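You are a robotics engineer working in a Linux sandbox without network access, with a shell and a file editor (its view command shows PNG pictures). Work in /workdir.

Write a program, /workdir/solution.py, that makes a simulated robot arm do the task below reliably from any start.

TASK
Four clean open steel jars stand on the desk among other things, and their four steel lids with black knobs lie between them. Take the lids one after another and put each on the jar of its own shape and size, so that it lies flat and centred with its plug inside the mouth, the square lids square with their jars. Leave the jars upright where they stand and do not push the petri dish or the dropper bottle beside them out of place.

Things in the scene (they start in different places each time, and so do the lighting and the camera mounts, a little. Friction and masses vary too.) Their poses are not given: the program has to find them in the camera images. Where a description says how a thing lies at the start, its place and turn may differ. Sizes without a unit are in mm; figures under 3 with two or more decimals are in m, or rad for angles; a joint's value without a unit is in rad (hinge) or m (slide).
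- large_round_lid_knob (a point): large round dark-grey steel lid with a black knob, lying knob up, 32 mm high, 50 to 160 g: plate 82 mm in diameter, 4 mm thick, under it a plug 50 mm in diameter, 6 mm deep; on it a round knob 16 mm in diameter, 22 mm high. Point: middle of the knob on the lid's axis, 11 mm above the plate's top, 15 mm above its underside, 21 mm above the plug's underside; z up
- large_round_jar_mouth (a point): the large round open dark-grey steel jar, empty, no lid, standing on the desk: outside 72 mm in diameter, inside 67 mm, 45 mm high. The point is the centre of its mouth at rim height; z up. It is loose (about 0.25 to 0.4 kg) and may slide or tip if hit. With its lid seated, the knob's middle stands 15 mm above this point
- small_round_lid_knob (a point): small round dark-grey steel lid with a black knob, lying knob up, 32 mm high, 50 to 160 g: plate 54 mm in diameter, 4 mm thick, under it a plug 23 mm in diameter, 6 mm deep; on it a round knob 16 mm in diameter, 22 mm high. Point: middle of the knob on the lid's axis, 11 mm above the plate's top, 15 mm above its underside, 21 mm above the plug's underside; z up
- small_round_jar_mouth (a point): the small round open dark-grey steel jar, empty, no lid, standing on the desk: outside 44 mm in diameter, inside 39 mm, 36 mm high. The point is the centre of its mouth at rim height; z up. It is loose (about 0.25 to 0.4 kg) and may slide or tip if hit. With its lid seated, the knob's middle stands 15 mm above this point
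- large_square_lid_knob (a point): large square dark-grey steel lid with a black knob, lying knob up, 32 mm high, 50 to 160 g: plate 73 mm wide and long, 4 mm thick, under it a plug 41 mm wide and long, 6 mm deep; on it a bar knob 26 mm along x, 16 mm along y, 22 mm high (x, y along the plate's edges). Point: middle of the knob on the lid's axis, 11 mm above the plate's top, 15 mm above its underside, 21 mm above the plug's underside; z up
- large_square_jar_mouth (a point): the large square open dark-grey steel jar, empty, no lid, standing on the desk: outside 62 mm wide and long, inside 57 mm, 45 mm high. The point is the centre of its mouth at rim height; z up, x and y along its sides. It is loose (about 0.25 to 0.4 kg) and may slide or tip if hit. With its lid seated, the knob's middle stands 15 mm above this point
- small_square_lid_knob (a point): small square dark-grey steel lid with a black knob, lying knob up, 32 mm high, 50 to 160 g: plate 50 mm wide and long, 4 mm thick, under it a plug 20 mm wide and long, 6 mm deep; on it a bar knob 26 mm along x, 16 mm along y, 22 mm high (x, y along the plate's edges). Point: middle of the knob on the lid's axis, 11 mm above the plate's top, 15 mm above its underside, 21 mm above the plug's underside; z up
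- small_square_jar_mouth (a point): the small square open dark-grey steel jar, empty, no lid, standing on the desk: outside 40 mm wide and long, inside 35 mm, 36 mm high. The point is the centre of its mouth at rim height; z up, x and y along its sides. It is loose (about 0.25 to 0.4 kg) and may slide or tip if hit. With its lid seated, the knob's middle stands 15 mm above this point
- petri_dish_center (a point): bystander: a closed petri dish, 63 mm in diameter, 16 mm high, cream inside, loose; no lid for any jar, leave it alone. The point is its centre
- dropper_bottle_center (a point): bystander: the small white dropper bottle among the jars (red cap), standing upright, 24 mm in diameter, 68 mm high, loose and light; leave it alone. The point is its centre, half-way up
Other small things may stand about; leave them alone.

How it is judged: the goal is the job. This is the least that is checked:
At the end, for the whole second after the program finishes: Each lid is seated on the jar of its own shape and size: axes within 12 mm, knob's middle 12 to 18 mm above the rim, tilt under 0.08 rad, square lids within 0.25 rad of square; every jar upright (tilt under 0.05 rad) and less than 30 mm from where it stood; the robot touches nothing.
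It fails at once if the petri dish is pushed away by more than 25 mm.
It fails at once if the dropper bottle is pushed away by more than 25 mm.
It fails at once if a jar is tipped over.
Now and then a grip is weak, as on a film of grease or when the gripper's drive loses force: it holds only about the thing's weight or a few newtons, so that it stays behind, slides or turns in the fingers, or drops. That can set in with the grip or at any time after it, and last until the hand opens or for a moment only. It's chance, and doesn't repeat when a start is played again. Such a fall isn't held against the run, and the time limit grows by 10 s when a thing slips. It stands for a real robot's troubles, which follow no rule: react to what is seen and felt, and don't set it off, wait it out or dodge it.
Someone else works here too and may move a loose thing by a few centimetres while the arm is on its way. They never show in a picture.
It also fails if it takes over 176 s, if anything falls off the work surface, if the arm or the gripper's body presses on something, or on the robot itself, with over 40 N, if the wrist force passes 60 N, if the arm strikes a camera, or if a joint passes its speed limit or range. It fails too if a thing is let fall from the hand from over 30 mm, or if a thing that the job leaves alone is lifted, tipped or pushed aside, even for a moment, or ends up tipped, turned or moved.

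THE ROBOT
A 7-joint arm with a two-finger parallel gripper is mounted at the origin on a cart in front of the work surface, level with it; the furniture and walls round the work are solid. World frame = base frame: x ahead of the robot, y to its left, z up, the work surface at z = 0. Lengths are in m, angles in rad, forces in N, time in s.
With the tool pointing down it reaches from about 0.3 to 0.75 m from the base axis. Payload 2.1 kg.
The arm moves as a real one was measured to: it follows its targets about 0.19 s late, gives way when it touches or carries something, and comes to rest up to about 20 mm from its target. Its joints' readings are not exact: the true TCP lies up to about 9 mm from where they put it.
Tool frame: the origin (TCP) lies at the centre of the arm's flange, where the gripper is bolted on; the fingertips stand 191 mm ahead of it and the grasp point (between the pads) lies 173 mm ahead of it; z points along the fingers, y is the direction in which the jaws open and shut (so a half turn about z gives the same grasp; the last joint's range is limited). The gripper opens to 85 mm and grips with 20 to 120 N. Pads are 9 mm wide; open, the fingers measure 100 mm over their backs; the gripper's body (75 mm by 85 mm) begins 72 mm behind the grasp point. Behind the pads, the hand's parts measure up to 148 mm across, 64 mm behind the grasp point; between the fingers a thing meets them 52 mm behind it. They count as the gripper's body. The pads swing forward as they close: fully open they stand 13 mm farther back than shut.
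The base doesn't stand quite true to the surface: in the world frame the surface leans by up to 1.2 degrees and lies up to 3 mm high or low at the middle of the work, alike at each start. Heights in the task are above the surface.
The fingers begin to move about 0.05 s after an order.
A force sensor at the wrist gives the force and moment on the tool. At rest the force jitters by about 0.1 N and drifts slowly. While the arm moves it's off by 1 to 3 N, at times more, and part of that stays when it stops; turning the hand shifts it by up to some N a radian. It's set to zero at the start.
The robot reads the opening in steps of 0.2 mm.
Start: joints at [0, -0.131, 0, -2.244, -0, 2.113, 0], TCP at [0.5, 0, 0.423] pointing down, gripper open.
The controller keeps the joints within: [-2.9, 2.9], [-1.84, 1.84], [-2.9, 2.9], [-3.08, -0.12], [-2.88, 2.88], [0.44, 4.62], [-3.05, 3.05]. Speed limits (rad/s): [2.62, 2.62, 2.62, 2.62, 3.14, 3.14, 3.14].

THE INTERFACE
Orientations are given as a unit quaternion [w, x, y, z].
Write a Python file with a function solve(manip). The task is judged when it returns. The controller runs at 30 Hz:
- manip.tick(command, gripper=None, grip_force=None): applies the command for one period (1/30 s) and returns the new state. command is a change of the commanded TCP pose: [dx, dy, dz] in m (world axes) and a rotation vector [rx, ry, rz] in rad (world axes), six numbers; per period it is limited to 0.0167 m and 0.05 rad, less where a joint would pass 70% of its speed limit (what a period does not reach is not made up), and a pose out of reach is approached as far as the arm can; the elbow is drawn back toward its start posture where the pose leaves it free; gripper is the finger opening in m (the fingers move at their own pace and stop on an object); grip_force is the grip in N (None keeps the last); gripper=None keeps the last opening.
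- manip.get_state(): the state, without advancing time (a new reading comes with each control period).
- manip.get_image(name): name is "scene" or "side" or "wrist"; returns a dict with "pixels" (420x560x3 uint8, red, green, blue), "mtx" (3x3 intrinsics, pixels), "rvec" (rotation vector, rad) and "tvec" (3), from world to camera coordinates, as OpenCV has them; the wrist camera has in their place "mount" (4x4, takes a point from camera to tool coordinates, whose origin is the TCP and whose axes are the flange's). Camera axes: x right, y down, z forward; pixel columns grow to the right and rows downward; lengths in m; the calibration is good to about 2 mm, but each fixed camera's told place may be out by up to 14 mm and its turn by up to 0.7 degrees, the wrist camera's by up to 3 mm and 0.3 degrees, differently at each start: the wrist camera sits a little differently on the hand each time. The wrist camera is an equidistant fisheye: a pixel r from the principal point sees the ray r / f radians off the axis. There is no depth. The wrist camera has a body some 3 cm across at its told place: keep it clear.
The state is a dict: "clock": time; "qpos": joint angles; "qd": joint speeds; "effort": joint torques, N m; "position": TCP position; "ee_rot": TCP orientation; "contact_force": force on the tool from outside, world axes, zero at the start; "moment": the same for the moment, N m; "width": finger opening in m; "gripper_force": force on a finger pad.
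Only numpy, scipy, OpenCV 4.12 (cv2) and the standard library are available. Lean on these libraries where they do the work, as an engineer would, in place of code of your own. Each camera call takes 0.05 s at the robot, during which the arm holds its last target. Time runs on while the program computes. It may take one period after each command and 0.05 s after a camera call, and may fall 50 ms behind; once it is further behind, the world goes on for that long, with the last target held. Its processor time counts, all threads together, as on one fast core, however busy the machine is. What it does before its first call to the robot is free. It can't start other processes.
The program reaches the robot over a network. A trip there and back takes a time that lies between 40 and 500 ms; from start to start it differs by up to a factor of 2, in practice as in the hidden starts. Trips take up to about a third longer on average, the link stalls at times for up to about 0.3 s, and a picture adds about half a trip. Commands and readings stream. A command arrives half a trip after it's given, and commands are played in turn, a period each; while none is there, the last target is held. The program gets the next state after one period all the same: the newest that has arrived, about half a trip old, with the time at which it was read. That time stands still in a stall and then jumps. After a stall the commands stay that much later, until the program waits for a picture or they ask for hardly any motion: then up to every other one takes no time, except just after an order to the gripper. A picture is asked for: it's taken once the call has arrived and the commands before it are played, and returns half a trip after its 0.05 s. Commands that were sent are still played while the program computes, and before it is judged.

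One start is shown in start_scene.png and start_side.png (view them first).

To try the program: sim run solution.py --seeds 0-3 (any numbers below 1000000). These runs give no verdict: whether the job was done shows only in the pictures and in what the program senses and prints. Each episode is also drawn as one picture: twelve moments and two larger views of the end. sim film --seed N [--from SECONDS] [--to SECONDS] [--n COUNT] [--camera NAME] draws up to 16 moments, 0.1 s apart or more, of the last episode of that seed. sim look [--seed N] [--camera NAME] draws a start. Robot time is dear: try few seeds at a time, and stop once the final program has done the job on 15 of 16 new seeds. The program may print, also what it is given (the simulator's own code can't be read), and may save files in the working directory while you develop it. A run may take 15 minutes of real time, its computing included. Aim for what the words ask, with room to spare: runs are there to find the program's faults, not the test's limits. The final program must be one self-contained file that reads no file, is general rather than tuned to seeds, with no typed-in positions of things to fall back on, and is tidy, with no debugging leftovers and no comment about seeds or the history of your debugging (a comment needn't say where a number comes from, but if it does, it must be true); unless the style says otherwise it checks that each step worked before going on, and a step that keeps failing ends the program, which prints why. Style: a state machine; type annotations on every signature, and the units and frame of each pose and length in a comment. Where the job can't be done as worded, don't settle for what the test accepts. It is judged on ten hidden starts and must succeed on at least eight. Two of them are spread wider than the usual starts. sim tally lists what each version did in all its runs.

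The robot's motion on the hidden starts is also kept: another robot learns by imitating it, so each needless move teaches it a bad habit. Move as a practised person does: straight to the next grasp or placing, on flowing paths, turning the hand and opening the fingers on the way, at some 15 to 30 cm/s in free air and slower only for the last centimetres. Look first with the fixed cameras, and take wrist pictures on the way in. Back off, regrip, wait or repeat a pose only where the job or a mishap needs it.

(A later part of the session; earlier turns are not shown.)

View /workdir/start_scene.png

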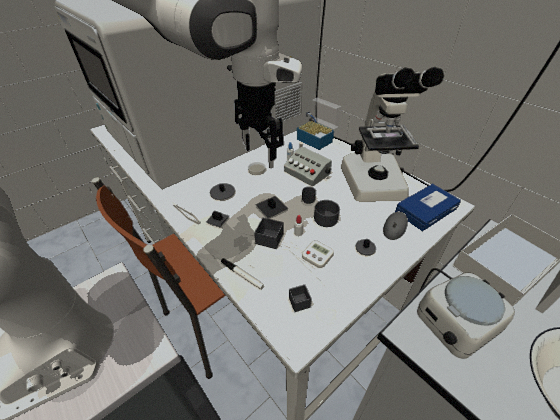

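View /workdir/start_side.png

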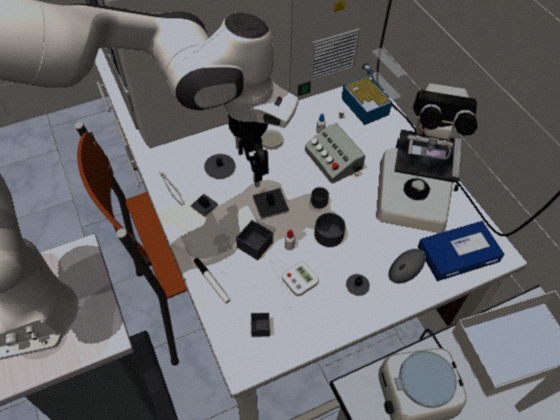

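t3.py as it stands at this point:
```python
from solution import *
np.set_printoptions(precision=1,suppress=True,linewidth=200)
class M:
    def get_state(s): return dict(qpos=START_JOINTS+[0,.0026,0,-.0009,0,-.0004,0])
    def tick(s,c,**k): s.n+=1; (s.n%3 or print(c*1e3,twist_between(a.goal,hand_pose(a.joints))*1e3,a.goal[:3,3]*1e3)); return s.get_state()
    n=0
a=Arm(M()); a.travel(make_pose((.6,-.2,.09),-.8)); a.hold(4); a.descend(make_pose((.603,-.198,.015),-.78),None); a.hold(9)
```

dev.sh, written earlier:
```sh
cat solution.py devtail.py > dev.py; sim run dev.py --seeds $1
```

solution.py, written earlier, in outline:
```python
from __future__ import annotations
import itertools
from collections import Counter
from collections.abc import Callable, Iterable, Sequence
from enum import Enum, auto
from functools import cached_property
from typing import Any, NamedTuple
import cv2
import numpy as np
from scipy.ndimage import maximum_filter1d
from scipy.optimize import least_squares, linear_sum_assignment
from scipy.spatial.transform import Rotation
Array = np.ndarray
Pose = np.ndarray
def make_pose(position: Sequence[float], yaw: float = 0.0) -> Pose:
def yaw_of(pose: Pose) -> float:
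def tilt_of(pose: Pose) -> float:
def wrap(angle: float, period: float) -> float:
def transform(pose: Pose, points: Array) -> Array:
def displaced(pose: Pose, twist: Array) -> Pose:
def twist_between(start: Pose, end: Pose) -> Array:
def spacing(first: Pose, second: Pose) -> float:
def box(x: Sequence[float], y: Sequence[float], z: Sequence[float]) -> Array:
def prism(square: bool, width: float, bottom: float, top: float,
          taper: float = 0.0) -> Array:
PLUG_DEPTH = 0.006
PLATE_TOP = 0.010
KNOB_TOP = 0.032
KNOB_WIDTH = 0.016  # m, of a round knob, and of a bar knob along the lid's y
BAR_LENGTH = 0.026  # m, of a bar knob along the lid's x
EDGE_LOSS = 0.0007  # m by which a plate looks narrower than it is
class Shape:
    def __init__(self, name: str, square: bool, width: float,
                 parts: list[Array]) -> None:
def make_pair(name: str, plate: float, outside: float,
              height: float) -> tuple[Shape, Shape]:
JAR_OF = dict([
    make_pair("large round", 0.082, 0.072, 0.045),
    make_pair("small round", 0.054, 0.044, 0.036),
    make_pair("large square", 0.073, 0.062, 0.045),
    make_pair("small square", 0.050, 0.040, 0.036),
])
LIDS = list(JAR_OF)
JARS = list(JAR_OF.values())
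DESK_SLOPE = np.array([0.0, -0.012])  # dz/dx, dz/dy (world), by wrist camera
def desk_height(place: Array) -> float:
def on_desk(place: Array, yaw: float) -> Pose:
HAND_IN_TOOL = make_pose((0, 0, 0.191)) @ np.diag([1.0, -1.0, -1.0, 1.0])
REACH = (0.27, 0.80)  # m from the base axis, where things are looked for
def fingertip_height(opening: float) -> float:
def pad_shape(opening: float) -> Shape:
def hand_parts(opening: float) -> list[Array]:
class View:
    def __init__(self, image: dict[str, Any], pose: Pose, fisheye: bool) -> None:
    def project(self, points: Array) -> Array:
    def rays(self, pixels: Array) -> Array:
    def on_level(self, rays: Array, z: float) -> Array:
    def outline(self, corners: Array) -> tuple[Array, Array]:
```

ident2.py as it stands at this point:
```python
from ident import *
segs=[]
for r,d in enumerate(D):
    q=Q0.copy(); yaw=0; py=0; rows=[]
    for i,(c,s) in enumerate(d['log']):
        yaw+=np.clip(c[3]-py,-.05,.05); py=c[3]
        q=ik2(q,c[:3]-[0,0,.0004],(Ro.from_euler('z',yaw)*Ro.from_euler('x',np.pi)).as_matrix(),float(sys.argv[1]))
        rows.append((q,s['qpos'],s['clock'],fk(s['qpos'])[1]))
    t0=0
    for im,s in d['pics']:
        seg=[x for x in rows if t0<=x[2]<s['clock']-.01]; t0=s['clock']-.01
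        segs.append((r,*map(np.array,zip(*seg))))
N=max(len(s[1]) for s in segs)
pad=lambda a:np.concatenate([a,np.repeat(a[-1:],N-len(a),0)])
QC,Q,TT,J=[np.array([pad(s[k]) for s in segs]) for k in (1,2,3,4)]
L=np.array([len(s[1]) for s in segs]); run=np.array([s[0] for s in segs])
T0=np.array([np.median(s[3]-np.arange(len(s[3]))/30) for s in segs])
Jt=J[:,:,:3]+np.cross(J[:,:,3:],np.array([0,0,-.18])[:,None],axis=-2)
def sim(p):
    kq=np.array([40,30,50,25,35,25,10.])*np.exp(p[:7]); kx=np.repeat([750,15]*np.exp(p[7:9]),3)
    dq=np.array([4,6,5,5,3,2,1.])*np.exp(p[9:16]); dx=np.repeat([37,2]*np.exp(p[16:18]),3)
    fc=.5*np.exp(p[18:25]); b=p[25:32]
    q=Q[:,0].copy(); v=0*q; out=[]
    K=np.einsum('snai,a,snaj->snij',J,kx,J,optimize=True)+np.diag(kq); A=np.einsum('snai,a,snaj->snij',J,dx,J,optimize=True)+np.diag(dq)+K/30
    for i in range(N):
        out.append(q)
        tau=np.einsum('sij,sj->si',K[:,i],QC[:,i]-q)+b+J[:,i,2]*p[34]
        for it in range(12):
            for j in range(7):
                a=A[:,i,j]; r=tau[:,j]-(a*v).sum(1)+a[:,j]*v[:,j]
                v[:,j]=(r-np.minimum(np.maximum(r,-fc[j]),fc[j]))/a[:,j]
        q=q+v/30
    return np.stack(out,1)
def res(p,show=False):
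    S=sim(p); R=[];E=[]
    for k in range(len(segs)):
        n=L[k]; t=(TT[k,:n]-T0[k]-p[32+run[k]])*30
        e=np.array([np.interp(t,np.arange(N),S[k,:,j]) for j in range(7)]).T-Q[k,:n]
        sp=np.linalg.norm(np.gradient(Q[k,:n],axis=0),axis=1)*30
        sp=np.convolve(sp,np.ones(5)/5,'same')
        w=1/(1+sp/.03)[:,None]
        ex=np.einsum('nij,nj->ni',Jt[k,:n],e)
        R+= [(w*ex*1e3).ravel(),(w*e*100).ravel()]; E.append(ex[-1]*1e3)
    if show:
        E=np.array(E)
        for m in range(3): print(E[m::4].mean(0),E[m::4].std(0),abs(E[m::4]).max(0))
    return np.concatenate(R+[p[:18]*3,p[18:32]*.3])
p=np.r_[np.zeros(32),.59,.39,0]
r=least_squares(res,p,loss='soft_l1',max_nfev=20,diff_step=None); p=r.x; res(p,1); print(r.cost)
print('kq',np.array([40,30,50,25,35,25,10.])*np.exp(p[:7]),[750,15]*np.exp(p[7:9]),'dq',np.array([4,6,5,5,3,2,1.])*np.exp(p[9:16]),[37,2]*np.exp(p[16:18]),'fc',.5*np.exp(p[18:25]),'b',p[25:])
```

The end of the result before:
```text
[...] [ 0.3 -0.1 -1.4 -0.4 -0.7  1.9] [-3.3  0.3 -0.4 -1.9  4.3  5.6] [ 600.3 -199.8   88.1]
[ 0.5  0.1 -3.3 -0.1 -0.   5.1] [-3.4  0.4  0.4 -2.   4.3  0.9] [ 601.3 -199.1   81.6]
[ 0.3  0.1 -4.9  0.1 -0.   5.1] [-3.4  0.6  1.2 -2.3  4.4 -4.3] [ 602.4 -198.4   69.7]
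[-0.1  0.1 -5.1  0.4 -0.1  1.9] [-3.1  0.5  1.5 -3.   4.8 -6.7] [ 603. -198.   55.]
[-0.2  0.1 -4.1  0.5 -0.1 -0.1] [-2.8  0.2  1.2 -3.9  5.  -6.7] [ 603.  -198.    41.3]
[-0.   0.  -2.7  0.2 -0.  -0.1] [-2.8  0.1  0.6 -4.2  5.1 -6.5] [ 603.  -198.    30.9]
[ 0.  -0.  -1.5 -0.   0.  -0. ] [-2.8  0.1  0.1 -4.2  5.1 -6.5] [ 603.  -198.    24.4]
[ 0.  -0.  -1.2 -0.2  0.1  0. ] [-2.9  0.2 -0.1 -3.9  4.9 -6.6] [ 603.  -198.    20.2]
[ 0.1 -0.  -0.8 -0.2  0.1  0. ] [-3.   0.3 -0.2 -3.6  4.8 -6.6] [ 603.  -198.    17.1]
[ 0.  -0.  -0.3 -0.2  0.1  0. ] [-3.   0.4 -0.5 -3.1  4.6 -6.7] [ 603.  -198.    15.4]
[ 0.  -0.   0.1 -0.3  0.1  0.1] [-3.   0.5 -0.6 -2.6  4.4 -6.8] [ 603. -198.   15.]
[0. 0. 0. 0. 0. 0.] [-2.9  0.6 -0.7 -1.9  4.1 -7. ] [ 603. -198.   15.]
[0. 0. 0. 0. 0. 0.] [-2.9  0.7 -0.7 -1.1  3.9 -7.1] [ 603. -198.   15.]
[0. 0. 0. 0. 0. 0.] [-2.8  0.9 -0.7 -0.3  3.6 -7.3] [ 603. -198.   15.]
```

```bash
cd /workdir; sed -i 's/^\(        self.state = self.manip.tick(.*\)$/\1\n        return excess == 1.0/' solution.py; python3 t3.py | sed -n '10,40p'; sh dev.sh 0-1
```

```text
[  3.6  -6.9  -4.8  -0.4  -0.6 -26.4] [-0.3  0.2  0.2 -0.3  0.4  0. ] [ 572.8 -146.8  125.7]
[  3.1  -6.2  -4.2  -0.4  -0.6 -23.1] [ 0.   0.1 -0.1  0.3  0.5 -1.7] [ 582.8 -166.5  112.5]
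[  1.7  -4.4  -2.7  -0.5  -0.7 -15.2] [ 0.9 -0.4 -0.7  0.5  0.7 -4.8] [ 591.  -182.5  101.8]
[ 0.3 -2.3 -1.2 -0.4 -0.5 -6.9] [ 1.6 -0.9 -1.2  0.5  0.6 -7. ] [ 596.5 -193.2   94.6]
[-0.7 -0.4  0.  -0.2 -0.3 -0.2] [ 1.9 -1.2 -1.4  0.2  0.5 -7.4] [ 599.3 -198.6   90.9]
[-0.9  0.5  0.5  0.1 -0.2  2.9] [ 1.6 -1.2 -1.1 -0.2  0.4 -6.1] [ 600. -200.   90.]
[0. 0. 0. 0. 0. 0.] [ 1.7 -1.2 -1.1 -0.2  0.3 -6. ] [ 600. -200.   90.]
[-1.   0.8  0.6  0.1 -0.1  3.9] [ 1.6 -1.3 -1.  -0.2  0.3 -6.3] [ 600. -200.   90.]
[-0.9  0.3 -1.4 -0.4  0.2  5.1] [ 1.8 -0.5  0.8  0.3 -0.4 -6.9] [ 600.3 -199.8   88.1]
[ 0.1  0.1 -3.3 -0.7  0.1 10. ] [  0.8   0.2   1.    0.8  -0.3 -11.6] [ 601.3 -199.1   81.6]
[ 0.7  0.1 -5.1 -0.7  0.2  6.1] [-0.2  0.4  1.1  0.8 -0.3 -7.2] [ 602.4 -198.4   69.7]
[ 0.3 -0.  -5.3  0.3 -0.1 -0. ] [-0.3  0.1  0.6 -0.3  0.1 -0.8] [ 603. -198.   55.]
[-0.1  0.  -4.1  1.1 -0.4 -1.1] [-0.1 -0.2 -0.1 -1.4  0.5  1.1] [ 603.  -198.    41.3]
[-0.   0.  -2.6  1.  -0.3 -0.6] [-0.1 -0.3 -0.6 -1.6  0.5  1.1] [ 603.  -198.    30.9]
[ 0.1  0.  -1.4  0.5 -0.1 -0.6] [-0.2 -0.2 -0.7 -0.9  0.3  1. ] [ 603.  -198.    24.4]
[ 0.1 -0.  -1.1  0.   0.  -0.5] [-0.2 -0.  -0.4 -0.2  0.1  0.8] [ 603.  -198.    20.2]
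[ 0.2 -0.  -0.8 -0.2  0.1 -0.4] [-0.3  0.1 -0.3  0.2 -0.1  0.7] [ 603.  -198.    17.1]
[ 0.2 -0.  -0.2 -0.4  0.1 -0.4] [-0.3  0.2 -0.3  0.6 -0.2  0.6] [ 603.  -198.    15.4]
[ 0.2 -0.   0.1 -0.6  0.2 -0.3] [-0.3  0.2 -0.3  0.9 -0.3  0.6] [ 603. -198.   15.]
[0. 0. 0. 0. 0. 0.] [-0.3  0.3 -0.3  1.2 -0.4  0.5] [ 603. -198.   15.]
[0. 0. 0. 0. 0. 0.] [-0.2  0.4 -0.3  1.9 -0.6  0.4] [ 603. -198.   15.]
[0. 0. 0. 0. 0. 0.] [-0.2  0.6 -0.3  2.6 -0.9  0.2] [ 603. -198.   15.]
seed 0: ran (54.48 s, 0.95 s of it while the program computed)
  peaks (forces smoothed over 0.04 s; joint_speed as a share of its limit): {'wrist_N': 8.12, 'joint_speed': 0.4}
  printed:
           3.7 locate small square lid d [ 3.4  1.7  0.1  0.   0.  -0.6] m 0.70 v 0.94 t 1.54
           5.9 grasp lid in hand [ -1.    0.7 -15.8] w 14.3 F 29 yaw -0.50 at [520.4 103.8]
           9.1 locate_in_hand small square lid d [-1.  -1.7 -0.  -0.  -0.   4. ] m 0.62 v 0.52 t 0.01
           9.1 locate small square jar d [  2.    1.   -0.   -0.   -0.  -18.8] m 0.95 v 0.42 t 0.01
          10.5 seat err [ 0.8 -0.2 -0.1] tilt 0.002 yaw 0.001 fz 2.9 [450.5 260.6]
      11.4 s  the small square lid is seated
          11.4 release err [ 1.8 -0.1 -1.2] tilt 0.053 yaw -0.028 fz -2.3 [450.5 260.6]
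          13.7 locate small round lid d [ 2.4  2.2 -0.1  0.   0.   0. ] m 0.84 v 1.00 t 0.01
          15.5 grasp lid in hand [  0.7  -1.1 -16.5] w 14.3 F 23 yaw 0.40 at [652.  237.7]
          18.7 locate_in_hand small round lid d [0.8 0.2 0.  0.  0.  0. ] m 0.66 v 0.46 t 0.01
          18.7 locate small round jar d [-0.2  2.9  0.   0.   0.   0. ] m 0.82 v 0.55 t 0.00
          20.1 seat err [ 0.6  0.2 -1. ] tilt 0.001 yaw 0.000 fz 2.8 [ 452.2 -153. ]
      21.0 s  the small round lid does not look seated
          21.0 release err [1.9 0.2 1.6] tilt 0.077 yaw 0.000 fz -2.1 [ 452.2 -153. ]
          22.7 locate small round lid d [ -0.8  -0.7  -5.3 -10.5  71.6  -0.3] m 0.74 v 1.00 t 0.41
          24.7 grasp lid in hand [ -0.3  -0.2 -15.8] w 13.4 F 43 yaw 0.20 at [ 453.3 -153.5]
          26.4 locate_in_hand small round lid d [ 0.8 -0.1  0.1  0.   0.   0. ] m 0.58 v 0.47 t 0.01
          26.4 locate small round jar d [-2.5 -2.5 -0.   0.   0.   0. ] m 0.80 v 0.61 t 0.01
          28.1 seat err [-0.3  0.2 -2.9] tilt 0.000 yaw 0.000 fz 0.1 [ 449.8 -155.5]
      29.1 s  the small round lid is seated
          29.1 release err [-0.4  0.2 -1.7] tilt 0.006 yaw 0.000 fz 0.7 [ 449.8 -155.5]
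          31.5 locate large square lid d [-1.1  1.4 -0.1  0.   0.  -6.9] m 0.82 v 0.96 t 0.02
          33.4 grasp lid in hand [ -1.5  -0.5 -16.3] w 13.3 F 50 yaw -0.40 at [ 448.3 -294.1]
          36.7 locate_in_hand large square lid d [ 1.2 -0.  -0.  -0.  -0.   3.6] m 0.58 v 0.51 t 0.01
          36.7 locate large square jar d [ 2.2 -6.  -0.   0.  -0.  11.6] m 0.97 v 0.36 t 0.01
      38.2 s  the large square lid did not go into the mouth
          38.2 seat err [ 1.2 -2.6  5.9] tilt 0.014 yaw 0.005 fz 5.2 [644.6  96.8]
          39.6 locate_in_hand large square lid d [ 0.   0.  -0.  -0.  -0.   0.1] m 0.62 v 0.51 t 0.01
          39.6 locate large square jar d [-1.7  4.8  0.1 -0.   0.1  1.5] m 0.85 v 0.38 t 0.00
          41.0 seat err [ 0.5 -2.2  0.6] tilt 0.010 yaw 0.002 fz 3.1 [643.  101.6]
      41.8 s  the large square lid is seated
          41.8 release err [ 1.4 -2.3 -0.6] tilt 0.032 yaw -0.024 fz -1.6 [643.  101.6]
          44.4 locate large round lid d [ 1.6  0.2 -0.   0.   0.   0. ] m 0.92 v 0.95 t 0.01
          46.2 grasp lid in hand [  0.4   0.9 -16.5] w 12.8 F 52 yaw 0.00 at [ 676.1 -137.4]
          48.4 locate_in_hand large round lid d [ 0.1 -0.1  0.   0.   0.   0. ] m 0.66 v 0.51 t 0.01
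          48.4 locate large round jar d [-0.1  0.1  0.   0.   0.   0. ] m 0.85 v 0.35 t 0.00
          49.8 seat err [ 0.2  1.1 -1.1] tilt 0.002 yaw 0.000 fz 1.1 [549.3 -26.7]
      50.6 s  the large round lid is seated
          50.6 release err [ 0.7  0.9 -0.5] tilt 0.019 yaw 0.000 fz -0.1 [549.3 -26.7]
      51.5 s  all four jars are closed
    data/r_1799218619419028295.pkl
seed 1: ran (45.08 s, 0.87 s of it while the program computed)
  peaks (forces smoothed over 0.04 s; joint_speed as a share of its limit): {'wrist_N': 7.25, 'joint_speed': 0.27}
  printed:
           3.9 locate small round lid d [-0.4  1.4 -0.1  0.   0.   0. ] m 0.84 v 1.00 t 0.01
           5.6 grasp lid in hand [ -1.  -0. -15.] w 13.3 F 40 yaw -0.10 at [ 341.1 -294.5]
           7.7 locate_in_hand small round lid d [-1.6  0.3 -0.   0.   0.   0. ] m 0.61 v 0.51 t 0.01
           7.7 locate small round jar d [-1.5  0.2  0.   0.   0.   0. ] m 0.79 v 0.52 t 0.01
           9.0 seat err [ 0.8 -1.1  0.2] tilt 0.003 yaw 0.000 fz 1.0 [ 435.2 -148.6]
       9.8 s  the small round lid does not look seated
           9.8 release err [ 1.4 -1.2 -1.5] tilt 0.004 yaw 0.000 fz -0.0 [ 435.2 -148.6]
          11.1 locate small round lid d [-0.8 -0.  -0.7  0.3  3.4  0. ] m 0.76 v 1.00 t 0.45
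          12.9 grasp lid in hand [ -0.3   0.6 -15.6] w 13.3 F 42 yaw -0.10 at [ 435.8 -149.8]
          14.2 locate_in_hand small round lid d [ 1.2 -0.2  0.   0.   0.   0. ] m 0.64 v 0.47 t 0.01
          14.2 locate small round jar d [-1.1  0.2 -0.   0.   0.   0. ] m 0.82 v 0.61 t 0.00
          15.6 seat err [ 0.4 -1.  -2. ] tilt 0.001 yaw 0.000 fz -0.1 [ 434.1 -148.4]
      16.3 s  the small round lid does not look seated
          16.3 release err [ 1.2 -1.  -0.2] tilt 0.022 yaw 0.000 fz 0.9 [ 434.1 -148.4]
          17.7 locate small round lid d [-1.8  0.4 -2.   5.5 17.2  0.1] m 0.80 v 1.00 t 0.39
          19.4 grasp lid in hand [ -0.3   0.5 -15.5] w 13.3 F 42 yaw -0.10 at [ 433.6 -148.9]
          20.8 locate_in_hand small round lid d [ 1.1 -0.2  0.   0.   0.   0. ] m 0.66 v 0.47 t 0.01
          20.8 locate small round jar d [ 0.   0.1 -0.   0.   0.   0. ] m 0.80 v 0.61 t 0.00
          22.1 seat err [ 1.1 -0.1 -0.1] tilt 0.003 yaw 0.000 fz 0.4 [ 434.1 -148.3]
      22.8 s  the small round lid does not look seated
          22.8 release err [ 1.1 -0.6 -1. ] tilt 0.004 yaw 0.000 fz 0.2 [ 434.1 -148.3]
          24.1 locate small round lid d [-0.8  0.3 -1.5  5.6  3.9  0. ] m 0.77 v 1.00 t 0.39
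          25.9 grasp lid in hand [ -0.5  -0.1 -15.7] w 13.3 F 42 yaw -0.10 at [ 434.5 -148.6]
          27.2 locate_in_hand small round lid d [ 1.1 -0.2  0.   0.   0.   0. ] m 0.67 v 0.46 t 0.01
          27.2 locate small round jar d [-0.1 -0.  -0.   0.   0.   0. ] m 0.81 v 0.61 t 0.01
          28.6 seat err [ 0.4 -0.1 -2.5] tilt 0.001 yaw 0.000 fz 0.5 [ 434.  -148.3]
      29.3 s  the small round lid does not look seated
          29.3 release err [ 1.2 -0.4 -0.2] tilt 0.011 yaw 0.000 fz 0.3 [ 434.  -148.3]
          30.6 locate small round lid d [-2.   0.7 -1.7  3.6 10.   0. ] m 0.81 v 1.00 t 0.39
          32.5 grasp lid in hand [ -0.8   0.  -15.9] w 12.8 F 51 yaw -0.10 at [ 433.3 -147.9]
          33.8 locate_in_hand small round lid d [ 1.7 -0.2  0.   0.   0.   0. ] m 0.65 v 0.47 t 0.01
          33.8 locate small round jar d [0.  0.1 0.  0.  0.  0. ] m 0.81 v 0.61 t 0.01
          35.1 seat err [ 0.7  0.2 -1.9] tilt 0.001 yaw 0.000 fz 0.6 [ 434.1 -148.2]
      35.9 s  the small round lid does not look seated
          35.9 release err [ 1.5 -0.1 -0. ] tilt 0.010 yaw 0.000 fz 0.3 [ 434.1 -148.2]
          37.2 locate small round lid d [-1.5  0.6 -2.2  6.5  5.7  0.3] m 0.80 v 1.00 t 0.39
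          39.0 grasp lid in hand [ -0.7  -0.4 -15.7] w 12.8 F 52 yaw -0.10 at [ 434.  -147.8]
          40.3 locate_in_hand small round lid d [ 1.3 -0.2  0.   0.   0.   0. ] m 0.62 v 0.47 t 0.01
          40.3 locate small round jar d [ 0.  -0.2 -0.   0.   0.   0. ] m 0.81 v 0.61 t 0.01
          41.7 seat err [ 0.8  0.5 -2.1] tilt 0.001 yaw 0.000 fz 0.5 [ 434.1 -148.4]
      42.5 s  the small round lid does not look seated
          42.5 release err [ 1.7  0.2 -0.3] tilt 0.008 yaw 0.000 fz 0.4 [ 434.1 -148.4]
      42.5 s  giving up after 6 tries at APPROACH; not seated: large round lid, small round lid, large square lid, small square lid
    data/r_1799218614531727508.pkl
seed 0 drawn, picture: /workdir/pics/film_22_0.png
seed 1 drawn, picture: /workdir/pics/film_22_1.png
2 run
```

```bash
cd /workdir; cat > show.py <<'E'
from solution import *
import pickle,glob,sys
np.set_printoptions(precision=1,suppress=True,linewidth=200)
SH={s.name:s for s in LIDS+JARS}
def draw(v,items,k=2.2,txt=''):
    g=cv2.resize((255*(v.rgb[...,::-1]/255)**.55).astype('u1'),None,fx=k,fy=k,interpolation=cv2.INTER_CUBIC)
    for sh,p in items:
        if p is None: continue
        for u in v.project(visible_outline(v,sh,p)[0]): cv2.circle(g,tuple(((u+.5)*k).astype(int)),0,(0,0,255) if 'lid' in sh.name else (0,255,0),-1)
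    g=g[int(150*k):int(150*k)+396,int(145*k):int(145*k)+396].copy(); cv2.putText(g,txt,(3,14),0,.5,(0,255,255)); return g
def view(d,c):
    v=View(d['pics'][c[1]][1],c[2],True); s=d['pics'][c[1]][2]
    v.hidden=c[3] if c[3] is not None else v.cover(hand_parts(s['width']),hand_pose(s['qpos'])); return v
def sheet(o,fn='v.png'):
    o=o+[o[0]*0]*(-len(o)%5); cv2.imwrite(fn,np.vstack([np.hstack(o[i:i+5]) for i in range(0,len(o),5)]))
if __name__=='__main__':
    d=pickle.load(open(sys.argv[1],'rb'))
    sheet([draw(view(d,c),[(SH[c[4]],c[6])],txt='%s %.1f'%(c[0],d['pics'][c[1]][2]['clock'])) for c in d['calls']][:25])
E
python3 show.py data/r_1799218619419028295.pkl
cat > trk.py <<'E'
from show import *
d=pickle.load(open(sys.argv[1],'rb')); L=d['log']; a,b=map(float,sys.argv[2:4])
for i,(c,k,s,g,q,qc,st) in enumerate(L):
    if a<s['clock']<b and i%2==0: print('%.2f'%s['clock'],st,'goal',g[:3,3]*1e3,'model',hand_pose(q)[:3,3]*1e3,'real',hand_pose(s['qpos'])[:3,3]*1e3,s['contact_force'],'%.0f %.1f %.0f'%(k['gripper']*1e3,s['width']*1e3,s['gripper_force']))
E
python3 trk.py data/r_1799218619419028295.pkl 30.5 38.3
```

View /workdir/v.png

```text
30.53 approach goal [ 449.4 -293.7   93.5] model [ 450.1 -294.9   93. ] real [ 450.6 -218.5   97. ] [ 0.4 -2.2  0.8] 40 40.0 0
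30.60 approach goal [ 449.4 -294.4   93.5] model [ 450.  -295.5   93. ] real [ 450.5 -227.5   94.8] [ 0.6 -0.9 -0.4] 40 40.0 0
30.65 approach goal [ 449.4 -294.4   93.5] model [ 450.  -295.5   93. ] real [ 450.5 -232.9   93.4] [ 0.1  0.2 -1. ] 40 40.0 0
30.73 approach goal [ 449.4 -294.4   93.5] model [ 450.  -295.5   93. ] real [ 451.1 -241.7   92.2] [-0.4  1.7 -0.8] 40 40.0 0
30.79 approach goal [ 449.4 -294.4   93.5] model [ 450.  -295.5   93. ] real [ 451.9 -251.5   92. ] [0.8 1.7 0.4] 40 40.0 0
31.52 grasp goal [ 449.8 -297.5   93.2] model [ 449.9 -297.    93.3] real [ 449.9 -297.4   93.4] [ 2.3 -0.9 -0.1] 40 40.0 0
31.58 grasp goal [ 449.7 -297.1   91.6] model [ 449.6 -296.8   92.5] real [ 449.9 -297.4   93.4] [ 2.3 -0.8 -0.2] 40 40.0 0
31.66 grasp goal [ 449.4 -296.4   87.8] model [ 448.6 -295.8   89.4] real [ 449.9 -297.4   93.4] [ 2.3 -0.8 -0.3] 40 40.0 0
31.73 grasp goal [ 449.  -295.4   81.6] model [ 448.5 -295.4   83.1] real [ 449.9 -297.4   93.4] [ 2.3 -0.9 -0.2] 40 40.0 0
31.77 grasp goal [ 448.6 -294.5   73.2] model [ 448.2 -294.6   74.3] real [ 449.9 -297.4   93.4] [ 2.4 -1.  -0. ] 40 40.0 0
31.82 grasp goal [ 448.4 -293.9   63.4] model [ 447.9 -293.8   64.5] real [ 449.9 -297.4   93.4] [ 2.5 -0.8 -0. ] 40 40.0 0
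31.82 grasp goal [ 448.3 -293.7   53.6] model [ 447.8 -293.5   54.3] real [ 449.9 -297.4   93.4] [ 2.5 -0.8 -0. ] 40 40.0 0
31.82 grasp goal [ 448.3 -293.7   44.8] model [ 448.  -293.6   44.9] real [ 449.9 -297.4   93.4] [ 2.5 -0.8 -0. ] 40 40.0 0
32.02 grasp goal [ 448.3 -293.7   37.4] model [ 448.1 -293.6   37. ] real [ 449.9 -297.4   93.3] [ 2.2 -0.8  0.2] 40 40.0 0
32.12 grasp goal [ 448.3 -293.8   31.8] model [ 448.1 -293.6   31.1] real [ 449.5 -296.8   92. ] [ 2.1 -0.7  0.4] 40 40.0 0
32.17 grasp goal [ 448.3 -293.8   27.9] model [ 448.1 -293.5   27. ] real [ 449.  -296.3   90.1] [ 2.1 -0.8  0.6] 40 40.0 0
32.25 grasp goal [ 448.3 -293.8   25. ] model [ 448.1 -293.5   24.3] real [ 448.7 -295.8   87.6] [ 2.6 -0.7 -0.6] 40 40.0 0
32.33 grasp goal [ 448.3 -293.8   22.5] model [ 448.  -293.5   22.1] real [ 449.6 -296.1   84.7] [ 2.5 -1.8  0. ] 40 40.0 0
32.39 grasp goal [ 448.3 -293.9   20.5] model [ 447.9 -293.5   20.2] real [ 450.1 -295.7   79.7] [ 2.5 -0.9  1.2] 40 40.0 0
32.44 grasp goal [ 448.3 -293.9   19.2] model [ 447.9 -293.5   18.9] real [ 450.1 -295.2   74.4] [ 1.7 -0.7  1.6] 40 40.0 0
32.52 grasp goal [ 448.3 -293.9   18.6] model [ 448.  -293.5   18.3] real [ 449.6 -294.3   62.8] [ 2.3 -0.6  0.7] 40 40.0 0
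32.59 grasp goal [ 448.3 -293.9   18.5] model [ 448.3 -293.7   18.2] real [ 449.1 -293.7   52.4] [ 1.8 -1.5  0.4] 40 40.0 0
32.63 grasp goal [ 448.3 -293.9   18.5] model [ 448.5 -293.8   18.2] real [ 448.9 -293.5   46. ] [ 3.1 -1.4 -0. ] 0 40.0 0
32.73 grasp goal [ 448.3 -293.9   18.5] model [ 448.6 -293.8   18.2] real [ 448.3 -293.1   33.7] [ 3.2 -0.9  0.2] 0 40.0 0
32.78 grasp goal [ 448.3 -293.9   18.5] model [ 448.6 -293.7   18.2] real [ 447.9 -293.    27.9] [ 2.5 -1.1  0. ] 0 40.0 0
32.85 grasp goal [ 448.3 -293.9   18.5] model [ 448.7 -293.7   18.2] real [ 447.6 -292.7   23.2] [ 2.1 -1.3 -1. ] 0 40.0 0
32.90 grasp goal [ 448.3 -293.9   18.5] model [ 448.7 -293.6   18.2] real [ 447.5 -292.6   21. ] [ 2.6 -1.  -0.5] 0 40.0 0
32.97 grasp goal [ 448.3 -293.9   18.5] model [ 448.8 -293.6   18.1] real [ 447.5 -292.7   19.3] [ 2.4 -1.2 -0.4] 0 40.0 0
33.06 grasp goal [ 448.3 -293.9   18.5] model [ 448.8 -293.6   18.1] real [ 447.8 -292.9   18.5] [ 2.1 -0.8 -0.1] 0 40.0 0
33.12 grasp goal [ 448.3 -293.9   18.5] model [ 448.8 -293.5   18.1] real [ 448.  -293.    18.6] [ 2.5 -0.6  0.1] 0 40.0 0
33.19 grasp goal [ 448.3 -293.9   18.5] model [ 448.9 -293.5   18.1] real [ 448.5 -293.4   18.9] [ 2.8 -0.8  0.2] 0 34.0 0
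33.26 grasp goal [ 448.3 -293.9   18.5] model [ 448.9 -293.4   18.1] real [ 448.9 -293.5   19.2] [ 2.8 -0.8 -0. ] 0 24.2 0
33.32 grasp goal [ 448.3 -293.9   18.5] model [ 448.9 -293.4   18.1] real [ 449.2 -293.7   19.4] [-0.4 -2.3  4.4] 0 15.4 8
33.39 carry goal [ 449.8 -294.    19.9] model [ 449.2 -293.6   18.6] real [ 449.9 -294.1   19.8] [ 2.4 -0.6 -0.8] 0 13.3 50
33.46 carry goal [ 449.8 -294.    21.2] model [ 450.1 -294.    19.2] real [ 449.9 -294.    19.6] [ 2.3 -0.6  0.9] 0 13.3 51
33.52 carry goal [ 449.8 -294.    25.5] model [ 452.3 -295.2   21.7] real [ 450.  -294.    19.6] [ 2.  -0.6  1.1] 0 13.3 51
33.58 carry goal [ 449.8 -294.    33.7] model [ 453.2 -295.2   30.1] real [ 450.  -294.    19.6] [ 1.9 -0.6  1.3] 0 13.3 51
33.66 carry goal [ 449.8 -294.    45.6] model [ 452.4 -294.4   42.8] real [ 450.1 -293.9   19.6] [ 1.9 -0.8  1.1] 0 13.3 51
33.72 carry goal [ 449.8 -294.    59.9] model [ 451.5 -294.1   58. ] real [ 450.  -294.    19.6] [ 2.1 -0.7  1.2] 0 13.3 51
33.78 carry goal [ 450.  -293.6   74.5] model [ 450.9 -293.6   73.8] real [ 450.  -294.    19.6] [ 2.  -0.8  1. ] 0 13.3 51
33.86 carry goal [ 450.9 -291.6   87.2] model [ 450.3 -292.8   87.5] real [ 450.1 -294.    19.6] [ 1.9 -0.9  1.3] 0 13.3 51
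33.92 carry goal [ 453.  -287.4   96.4] model [ 452.  -288.2   97.5] real [ 450.1 -294.1   19.7] [ 1.9 -0.7  1.5] 0 13.3 51
33.98 carry goal [ 456.4 -280.4  101.6] model [ 455.4 -281.   103.3] real [ 450.2 -294.1   19.7] [ 2.1 -1.1 -0.4] 0 13.3 51
34.06 carry goal [ 461.2 -270.5  103.6] model [ 460.7 -271.4  105.4] real [ 450.5 -294.1   19.9] [ 2.5 -0.9 -1.2] 0 13.3 50
34.12 carry goal [ 467.3 -257.9  103.8] model [ 467.6 -259.   105.4] real [ 451.4 -294.5   21. ] [ 2.6 -1.  -2. ] 0 13.3 50
34.19 carry goal [ 474.4 -243.1  103.8] model [ 474.7 -244.   104.9] real [ 451.1 -294.1   24.6] [ 2.  -1.6 -3.6] 0 13.3 50
34.26 carry goal [ 482.2 -227.2  103.8] model [ 482.  -227.6  104.3] real [ 450.4 -293.5   32.4] [ 1.7 -2.  -3.3] 0 13.3 50
34.32 carry goal [ 490.  -211.   103.8] model [ 489.5 -210.9  104.2] real [ 450.2 -293.2   43.1] [ 2.2 -1.3 -4.4] 0 13.3 50
34.39 carry goal [ 497.9 -194.8  103.8] model [ 496.3 -194.3  104.3] real [ 450.5 -293.    60.7] [ 1.  -1.8 -2.4] 0 13.3 50
34.45 carry goal [ 505.7 -178.6  103.8] model [ 502.6 -177.6  104.3] real [ 451.  -293.    75.6] [ 1.8 -1.4 -1.2] 0 13.3 50
34.52 carry goal [ 513.6 -162.4  103.8] model [ 511.1 -161.8  105. ] real [ 452.2 -291.7   91.5] [ 2.8 -0.7  0.7] 0 13.3 50
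34.56 carry goal [ 521.4 -146.2  103.8] model [ 519.9 -145.9  104.6] real [ 453.4 -289.5   99.6] [-0.1 -1.2  0.7] 0 13.3 51
34.64 carry goal [ 529.3 -130.   103.8] model [ 528.3 -129.9  104.2] real [ 457.7 -281.8  110.5] [ 0.9 -2.   0.6] 0 13.3 51
34.72 carry goal [ 537.1 -113.8  103.8] model [ 536.5 -113.8  104. ] real [ 464.2 -270.4  113.9] [ 2.  -2.6  1.2] 0 13.3 51
34.79 carry goal [545.  -97.6 103.8] model [544.5 -97.7 103.9] real [ 471.4 -254.1  112.8] [ 2.8 -0.9 -0.7] 0 13.3 50
34.85 carry goal [552.8 -81.4 103.8] model [552.4 -81.5 103.9] real [ 476.9 -238.7  111. ] [ 1.8  0.8 -1.1] 0 13.3 50
34.92 carry goal [560.7 -65.2 103.8] model [560.2 -65.3 103.9] real [ 483.7 -220.1  109.4] [ 0.7  0.9 -2.2] 0 13.3 50
34.99 carry goal [568.5 -49.  103.8] model [568.  -49.2 103.9] real [ 492.  -199.3  108.4] [ 1.4 -1.6 -3. ] 0 13.3 50
35.05 carry goal [576.3 -32.8 103.8] model [575.9 -33.  103.9] real [ 498.2 -183.5  107.9] [ 1.5 -0.9 -2.2] 0 13.3 50
35.12 carry goal [584.2 -16.6 103.8] model [583.7 -16.8 103.9] real [ 506.2 -166.7  107.3] [ 1.9 -1.7 -1.1] 0 13.3 50
35.19 carry goal [592.   -0.4 103.8] model [591.6  -0.6 103.9] real [ 516.3 -148.9  106.5] [ 1.7 -0.9 -0.5] 0 13.3 51
35.26 carry goal [599.9  15.8 103.8] model [599.4  15.6 103.9] real [ 525.4 -133.6  105.7] [ 1.5 -2.3 -0.2] 0 13.3 51
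35.33 carry goal [607.7  32.  103.8] model [607.3  31.8 103.9] real [ 534.1 -118.2  104.8] [ 1.4 -1.3 -0.3] 0 13.3 51
35.39 carry goal [615.5  48.1 103.8] model [615.1  47.9 103.8] real [ 542.4 -102.7  104.1] [ 1.4 -0.7 -1.2] 0 13.3 51
35.45 carry goal [622.9  63.4 103.8] model [622.7  63.3 103.8] real [549.6 -88.9 103.7] [ 0.3 -1.9 -0.9] 0 13.3 51
35.52 carry goal [629.4  76.7 103.8] model [629.7  76.8 103.6] real [557.6 -72.9 103.4] [ 1.  -1.  -0.6] 0 13.3 51
35.58 carry goal [634.6  87.4 103.8] model [635.5  87.9 103.4] real [565.7 -56.6 103.4] [ 2.6 -1.7 -1.6] 0 13.3 51
35.64 carry goal [638.4  95.3 103.8] model [639.8  96.1 103.2] real [572.6 -42.4 103.5] [ 1.4 -0.8 -1.6] 0 13.3 51
35.72 carry goal [640.8 100.3 103.8] model [642.5 101.4 103.1] real [581.5 -24.  103.7] [ 0.6  0.5 -1.7] 0 13.3 50
35.78 carry goal [642.  102.8 103.8] model [643.7 104.  103.2] real [589.5  -7.7 103.8] [ 2.1  0.6 -2.3] 0 13.3 50
35.85 carry goal [642.4 103.6 103.8] model [643.9 104.7 103.2] real [597.3   8.5 103.8] [ 0.3  1.  -1.6] 0 13.3 50
35.92 carry goal [642.4 103.6 103.8] model [643.9 104.4 103.2] real [605.3  24.6 103.9] [ 0.1 -0.3 -0.6] 0 13.3 50
35.96 carry goal [642.4 103.6 103.8] model [644.  104.  103.1] real [610.3  34.7 103.9] [ 0.4 -0.6 -0.9] 0 13.3 50
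36.02 carry goal [642.4 103.6 103.8] model [644.  103.8 103. ] real [618.1  50.8 103.8] [ 0.4 -1.  -0.1] 0 13.3 50
36.79 seat goal [644.9 102.8 101.2] model [644.8 102.9 101.4] real [645.  102.2 101.3] [ 0.2  0.  -1.3] 0 13.3 50
36.85 seat goal [644.9 102.3 100.3] model [644.8 102.9 101.4] real [645.  102.3 101.3] [-0.  -0.  -1.1] 0 13.3 50
36.92 seat goal [644.8 101.1  98.1] model [644.3 101.4  99.6] real [644.9 102.5 101.3] [ 0.4  0.2 -1.3] 0 13.3 50
36.99 seat goal [644.8  99.6  94.4] model [644.   99.7  95.9] real [644.9 102.8 101.3] [ 0.4  0.1 -1.2] 0 13.3 50
37.03 seat goal [644.7  98.2  89.5] model [644.9  98.   90.2] real [644.9 102.9 101.3] [ 0.3 -0.1 -1.5] 0 13.3 50
37.11 seat goal [644.7  97.4  83.7] model [644.8  96.8  84.2] real [644.8 103.1 101.3] [ 0.1 -0.1 -1.4] 0 13.3 50
37.19 seat goal [644.7  97.1  77.9] model [644.5  96.4  78.3] real [644.9 103.  101.3] [ 0.3 -0.1 -1.3] 0 13.3 50
37.26 seat goal [644.7  97.1  72.5] model [644.5  96.5  72.7] real [644.9 102.5 101.2] [ 0.2  0.  -0.9] 0 13.3 50
37.33 seat goal [644.7  97.1  67.7] model [644.6  96.6  67.7] real [645.  101.8 101.1] [ 0.3  0.1 -1.1] 0 13.3 50
37.37 seat goal [644.7  97.   63.7] model [644.7  96.8  63.5] real [645.  100.9 100.8] [ 0.3  0.5 -0.4] 0 13.3 50
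37.45 seat goal [644.7  97.   60.4] model [644.8  96.9  60.2] real [645.2  99.   99.2] [ 0.4 -0.  -0.9] 0 13.3 51
37.52 seat goal [644.7  97.   57.6] model [644.8  97.   57.4] real [645.9  97.1  95.5] [ 0.1 -0.7 -1.1] 0 13.3 51
37.59 seat goal [644.8  96.9  55.1] model [644.8  97.   54.9] real [645.7  95.4  90.2] [ 0.3 -0.2 -1.2] 0 13.3 51
37.66 seat goal [644.8  96.9  53.1] model [644.9  96.9  52.9] real [645.1  94.2  83.9] [-0.5 -0.7 -0.6] 0 13.3 51
37.72 seat goal [644.8  96.9  51.9] model [644.9  96.8  51.6] real [644.6  93.8  78. ] [ 0.1 -0.6 -0.9] 0 13.3 51
37.79 seat goal [644.8  96.9  51.2] model [645.   96.6  50.9] real [644.3  93.7  70.8] [-0.4 -0.1 -1.1] 0 13.3 50
37.84 seat goal [644.8  96.9  51.1] model [645.   96.5  50.8] real [644.3  93.6  66.6] [-0.3 -0.2 -1.1] 0 13.3 50
37.90 seat goal [644.8  96.9  51.1] model [645.   96.4  50.8] real [644.2  93.7  62.2] [-0.5 -0.6 -0.3] 0 13.3 50
37.99 seat goal [644.8  96.9  51.1] model [645.1  96.3  50.8] real [645.4  94.2  60.2] [0.2 0.  1.8] 0 13.3 51
38.05 seat goal [644.8  96.9  51.1] model [645.1  96.1  50.7] real [645.7  94.5  60.1] [-0.9 -0.2  3.3] 0 13.3 51
38.12 seat goal [644.8  96.9  51.1] model [645.1  96.   50.7] real [645.8  94.5  60. ] [-1.1 -0.1  3.6] 0 13.3 51
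38.17 seat goal [644.8  96.9  51.1] model [645.1  96.   50.6] real [645.9  94.6  60. ] [-0.8 -0.2  3.8] 0 13.3 51
38.24 carry goal [644.8  96.9  51.4] model [645.   96.7  50.6] real [645.5  95.1  58.7] [-0.  -0.5 -0.2] 0 13.3 51
```

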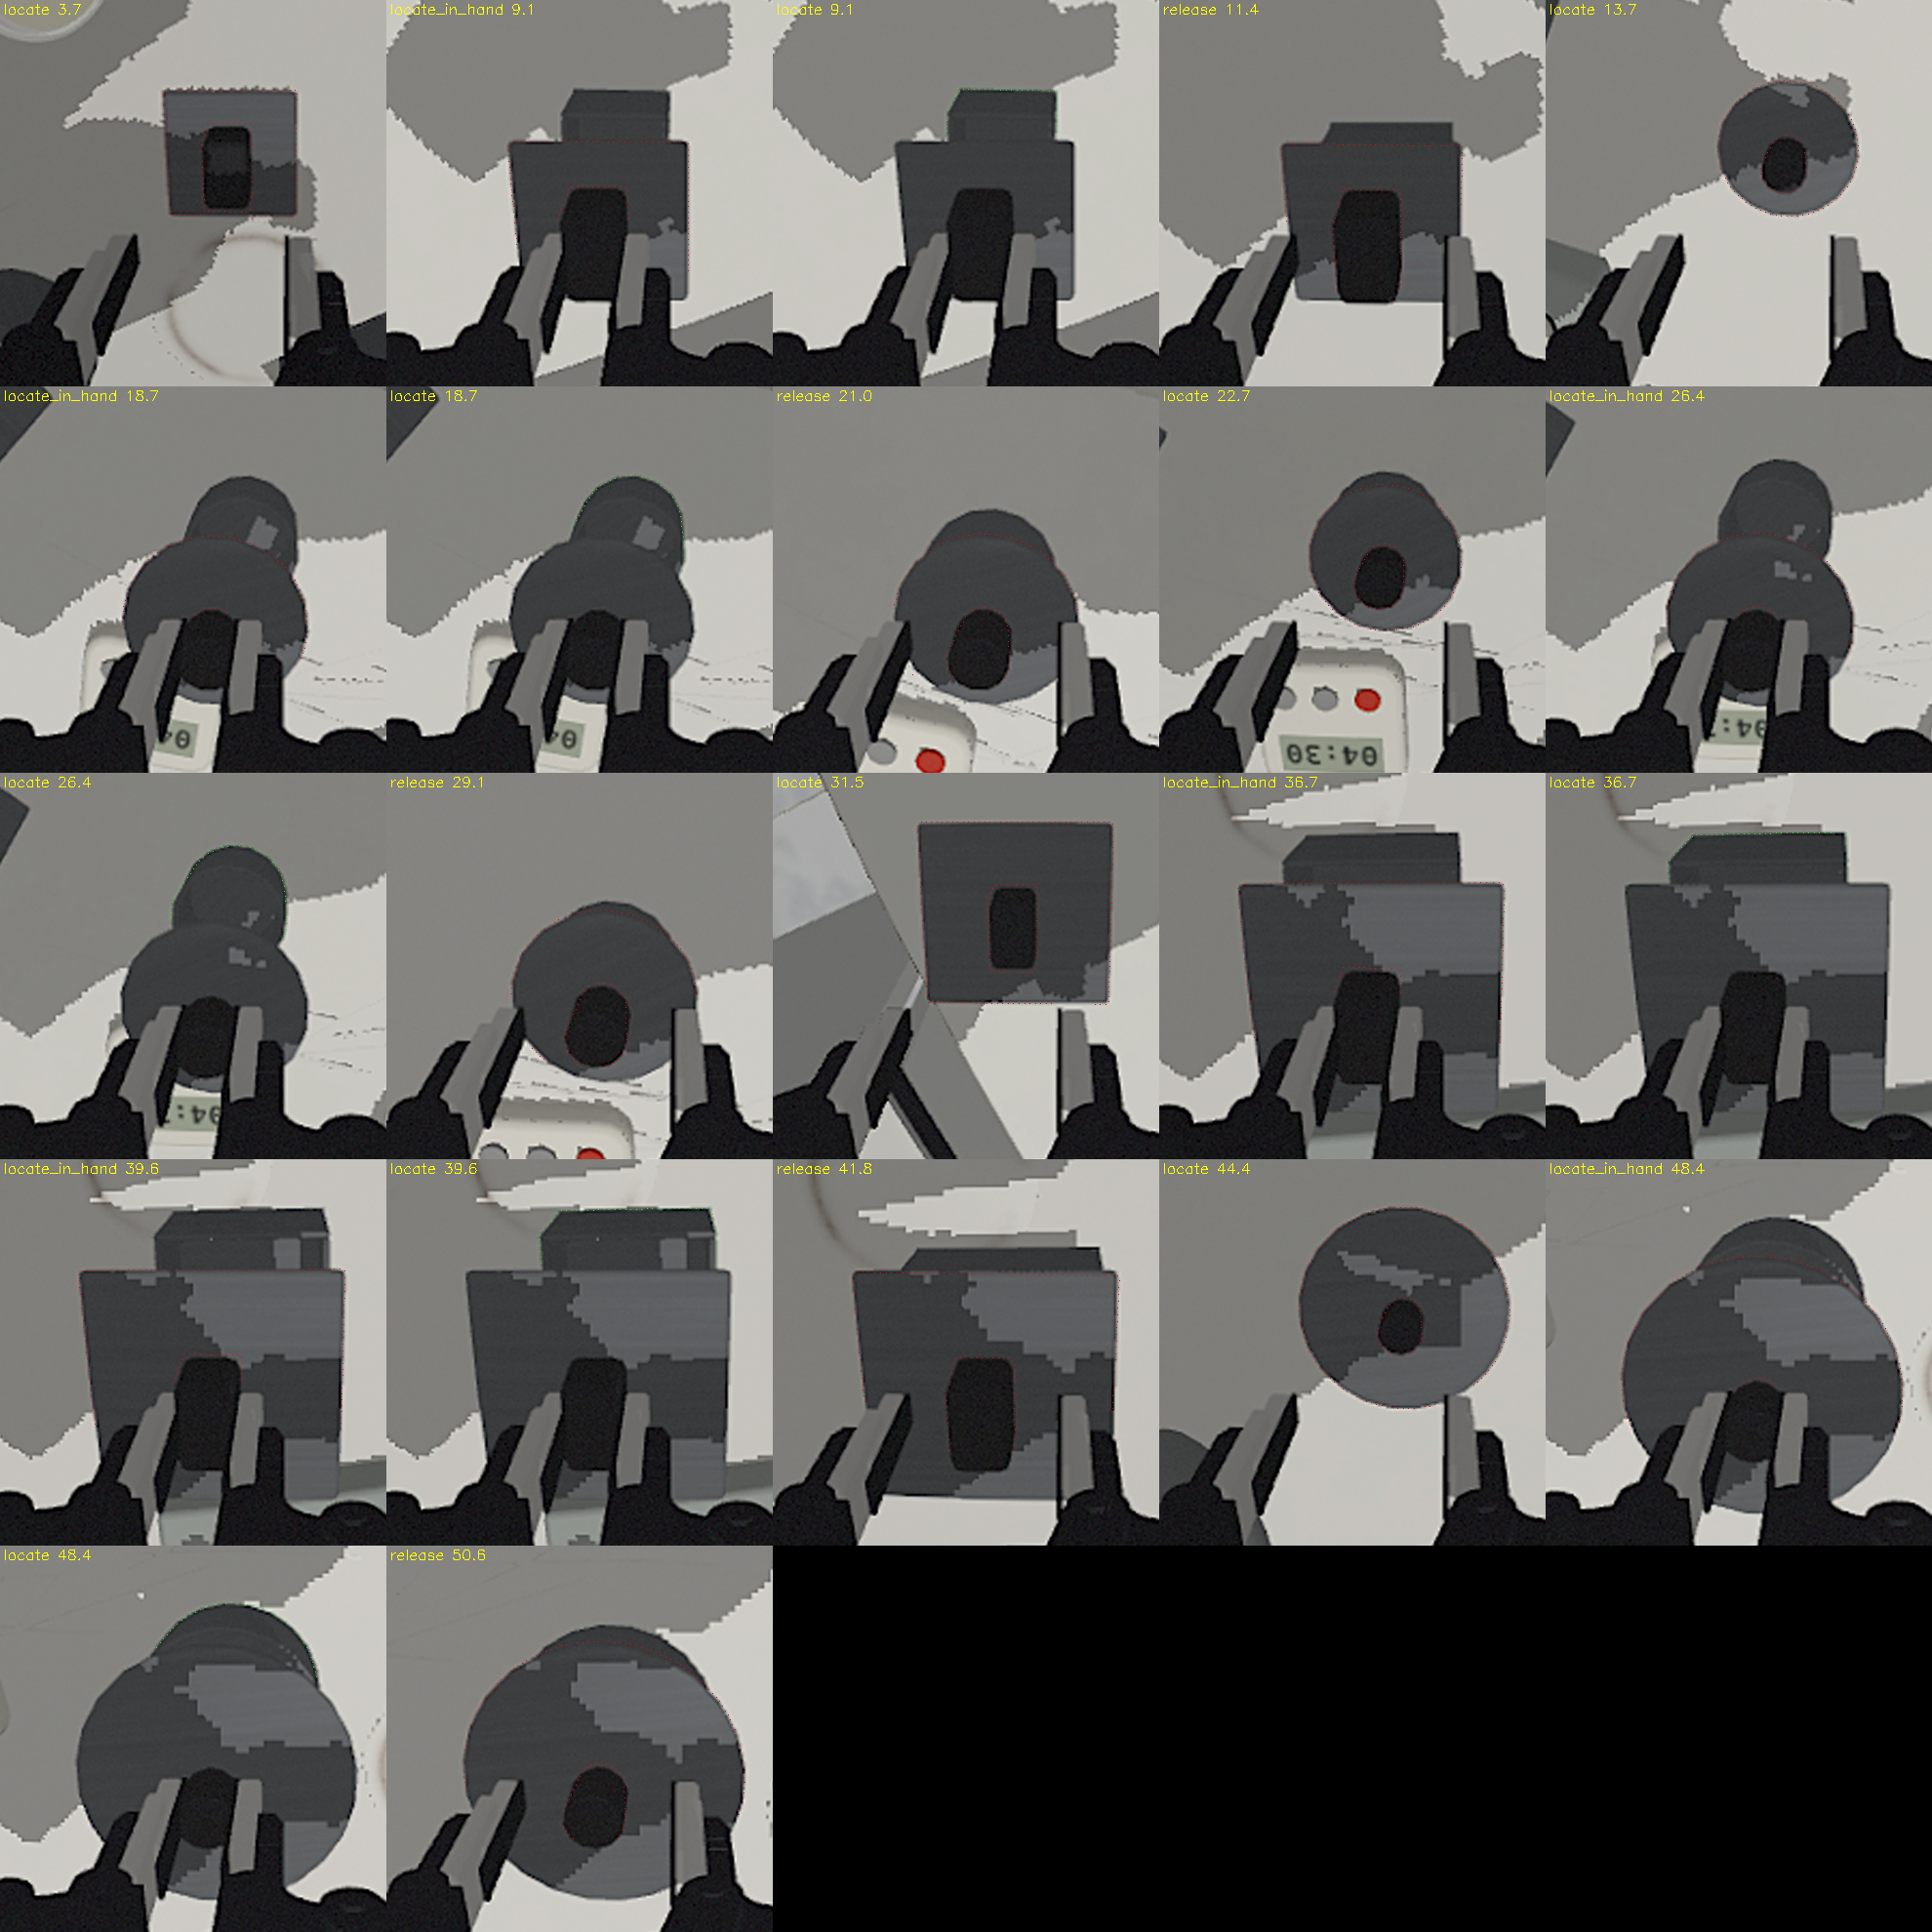

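```bash
cd /workdir; python3 - <<'E'
s=open('ident2.py').read()
s=s.replace("N=max(len(s[1])","""for r,f in enumerate(sorted(glob.glob('data/r_*.pkl'))[:2]):
    d=pickle.load(open(f,'rb')); ix=sorted({p[4] for p in d['pics']})
    for a,b in zip(ix,ix[1:]):
        L_=[x for x in d['log'][a:b] if x[6]=='grasp'][:-5]
        if len(L_)>30: segs.append((r+2,*map(np.array,zip(*[(x[5],x[2]['qpos'],x[2]['clock'],fk(x[2]['qpos'])[1]) for x in L_]))))
N=max(len(s[1])""")
s=s.replace("    for i in range(N):\n        out","    M=np.einsum('snai,a,snaj->snij',J,np.repeat([4,.02]*np.exp(p[37:39]),3),J,optimize=True)+np.diag([.3,.6,.3,.3,.1,.1,.1]*np.exp(p[39:46])); A=A+M*30\n    for i in range(N):\n        out")
s=s.replace("*p[34]","*p[36]+30*np.einsum('sij,sj->si',M[:,i],v)").replace(".59,.39,0]",".55,.35,.3,.5,-5,np.zeros(9)]").replace("p[18:32]*.3]","p[18:32]*.3,p[37:]*2]")
s=s.replace("E=np.array(E)\n","E=np.array(E); print('grasp',E[72:].mean(0),E[72:].std(0)); E=E[:72]\n")
s+="print([4,.02]*np.exp(p[37:39]),[.3,.6,.3,.3,.1,.1,.1]*np.exp(p[39:46]))\n"
open('ident3.py','w').write(s)
E
time python3 ident3.py .027
```

```text
grasp [-0.15  0.09 -0.26] [0.21 0.31 0.3 ]
[ 0.02 -0.01 -0.01] [0.57 0.82 0.34] [1.95 1.99 0.66]
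[-0.16 -0.    0.07] [0.27 0.24 0.14] [0.59 0.67 0.31]
[-0.07  0.11 -0.03] [0.21 0.21 0.08] [0.58 0.59 0.21]
193.50654317549436
kq [33.63 34.12 47.59 27.06 36.28 29.44 10.83] [426.28  15.91] dq [4.72 5.71 6.04 6.59 2.78 1.93 0.99] [26.35  2.01] fc [0.88 1.33 0.8  1.01 0.85 0.84 0.58] b [ 0.41 -0.08 -0.56  0.22  0.17  0.33 -0.03  0.53  0.33  0.33  0.42 -3.53 -0.16 -0.01 -0.44  0.36  0.04 -0.46 -0.    0.47 -0.31]
[3.39 0.02] [0.19 0.86 0.31 0.19 0.1  0.16 0.07]

real	2m22.125s
user	2m33.572s
sys	0m0.643s
```

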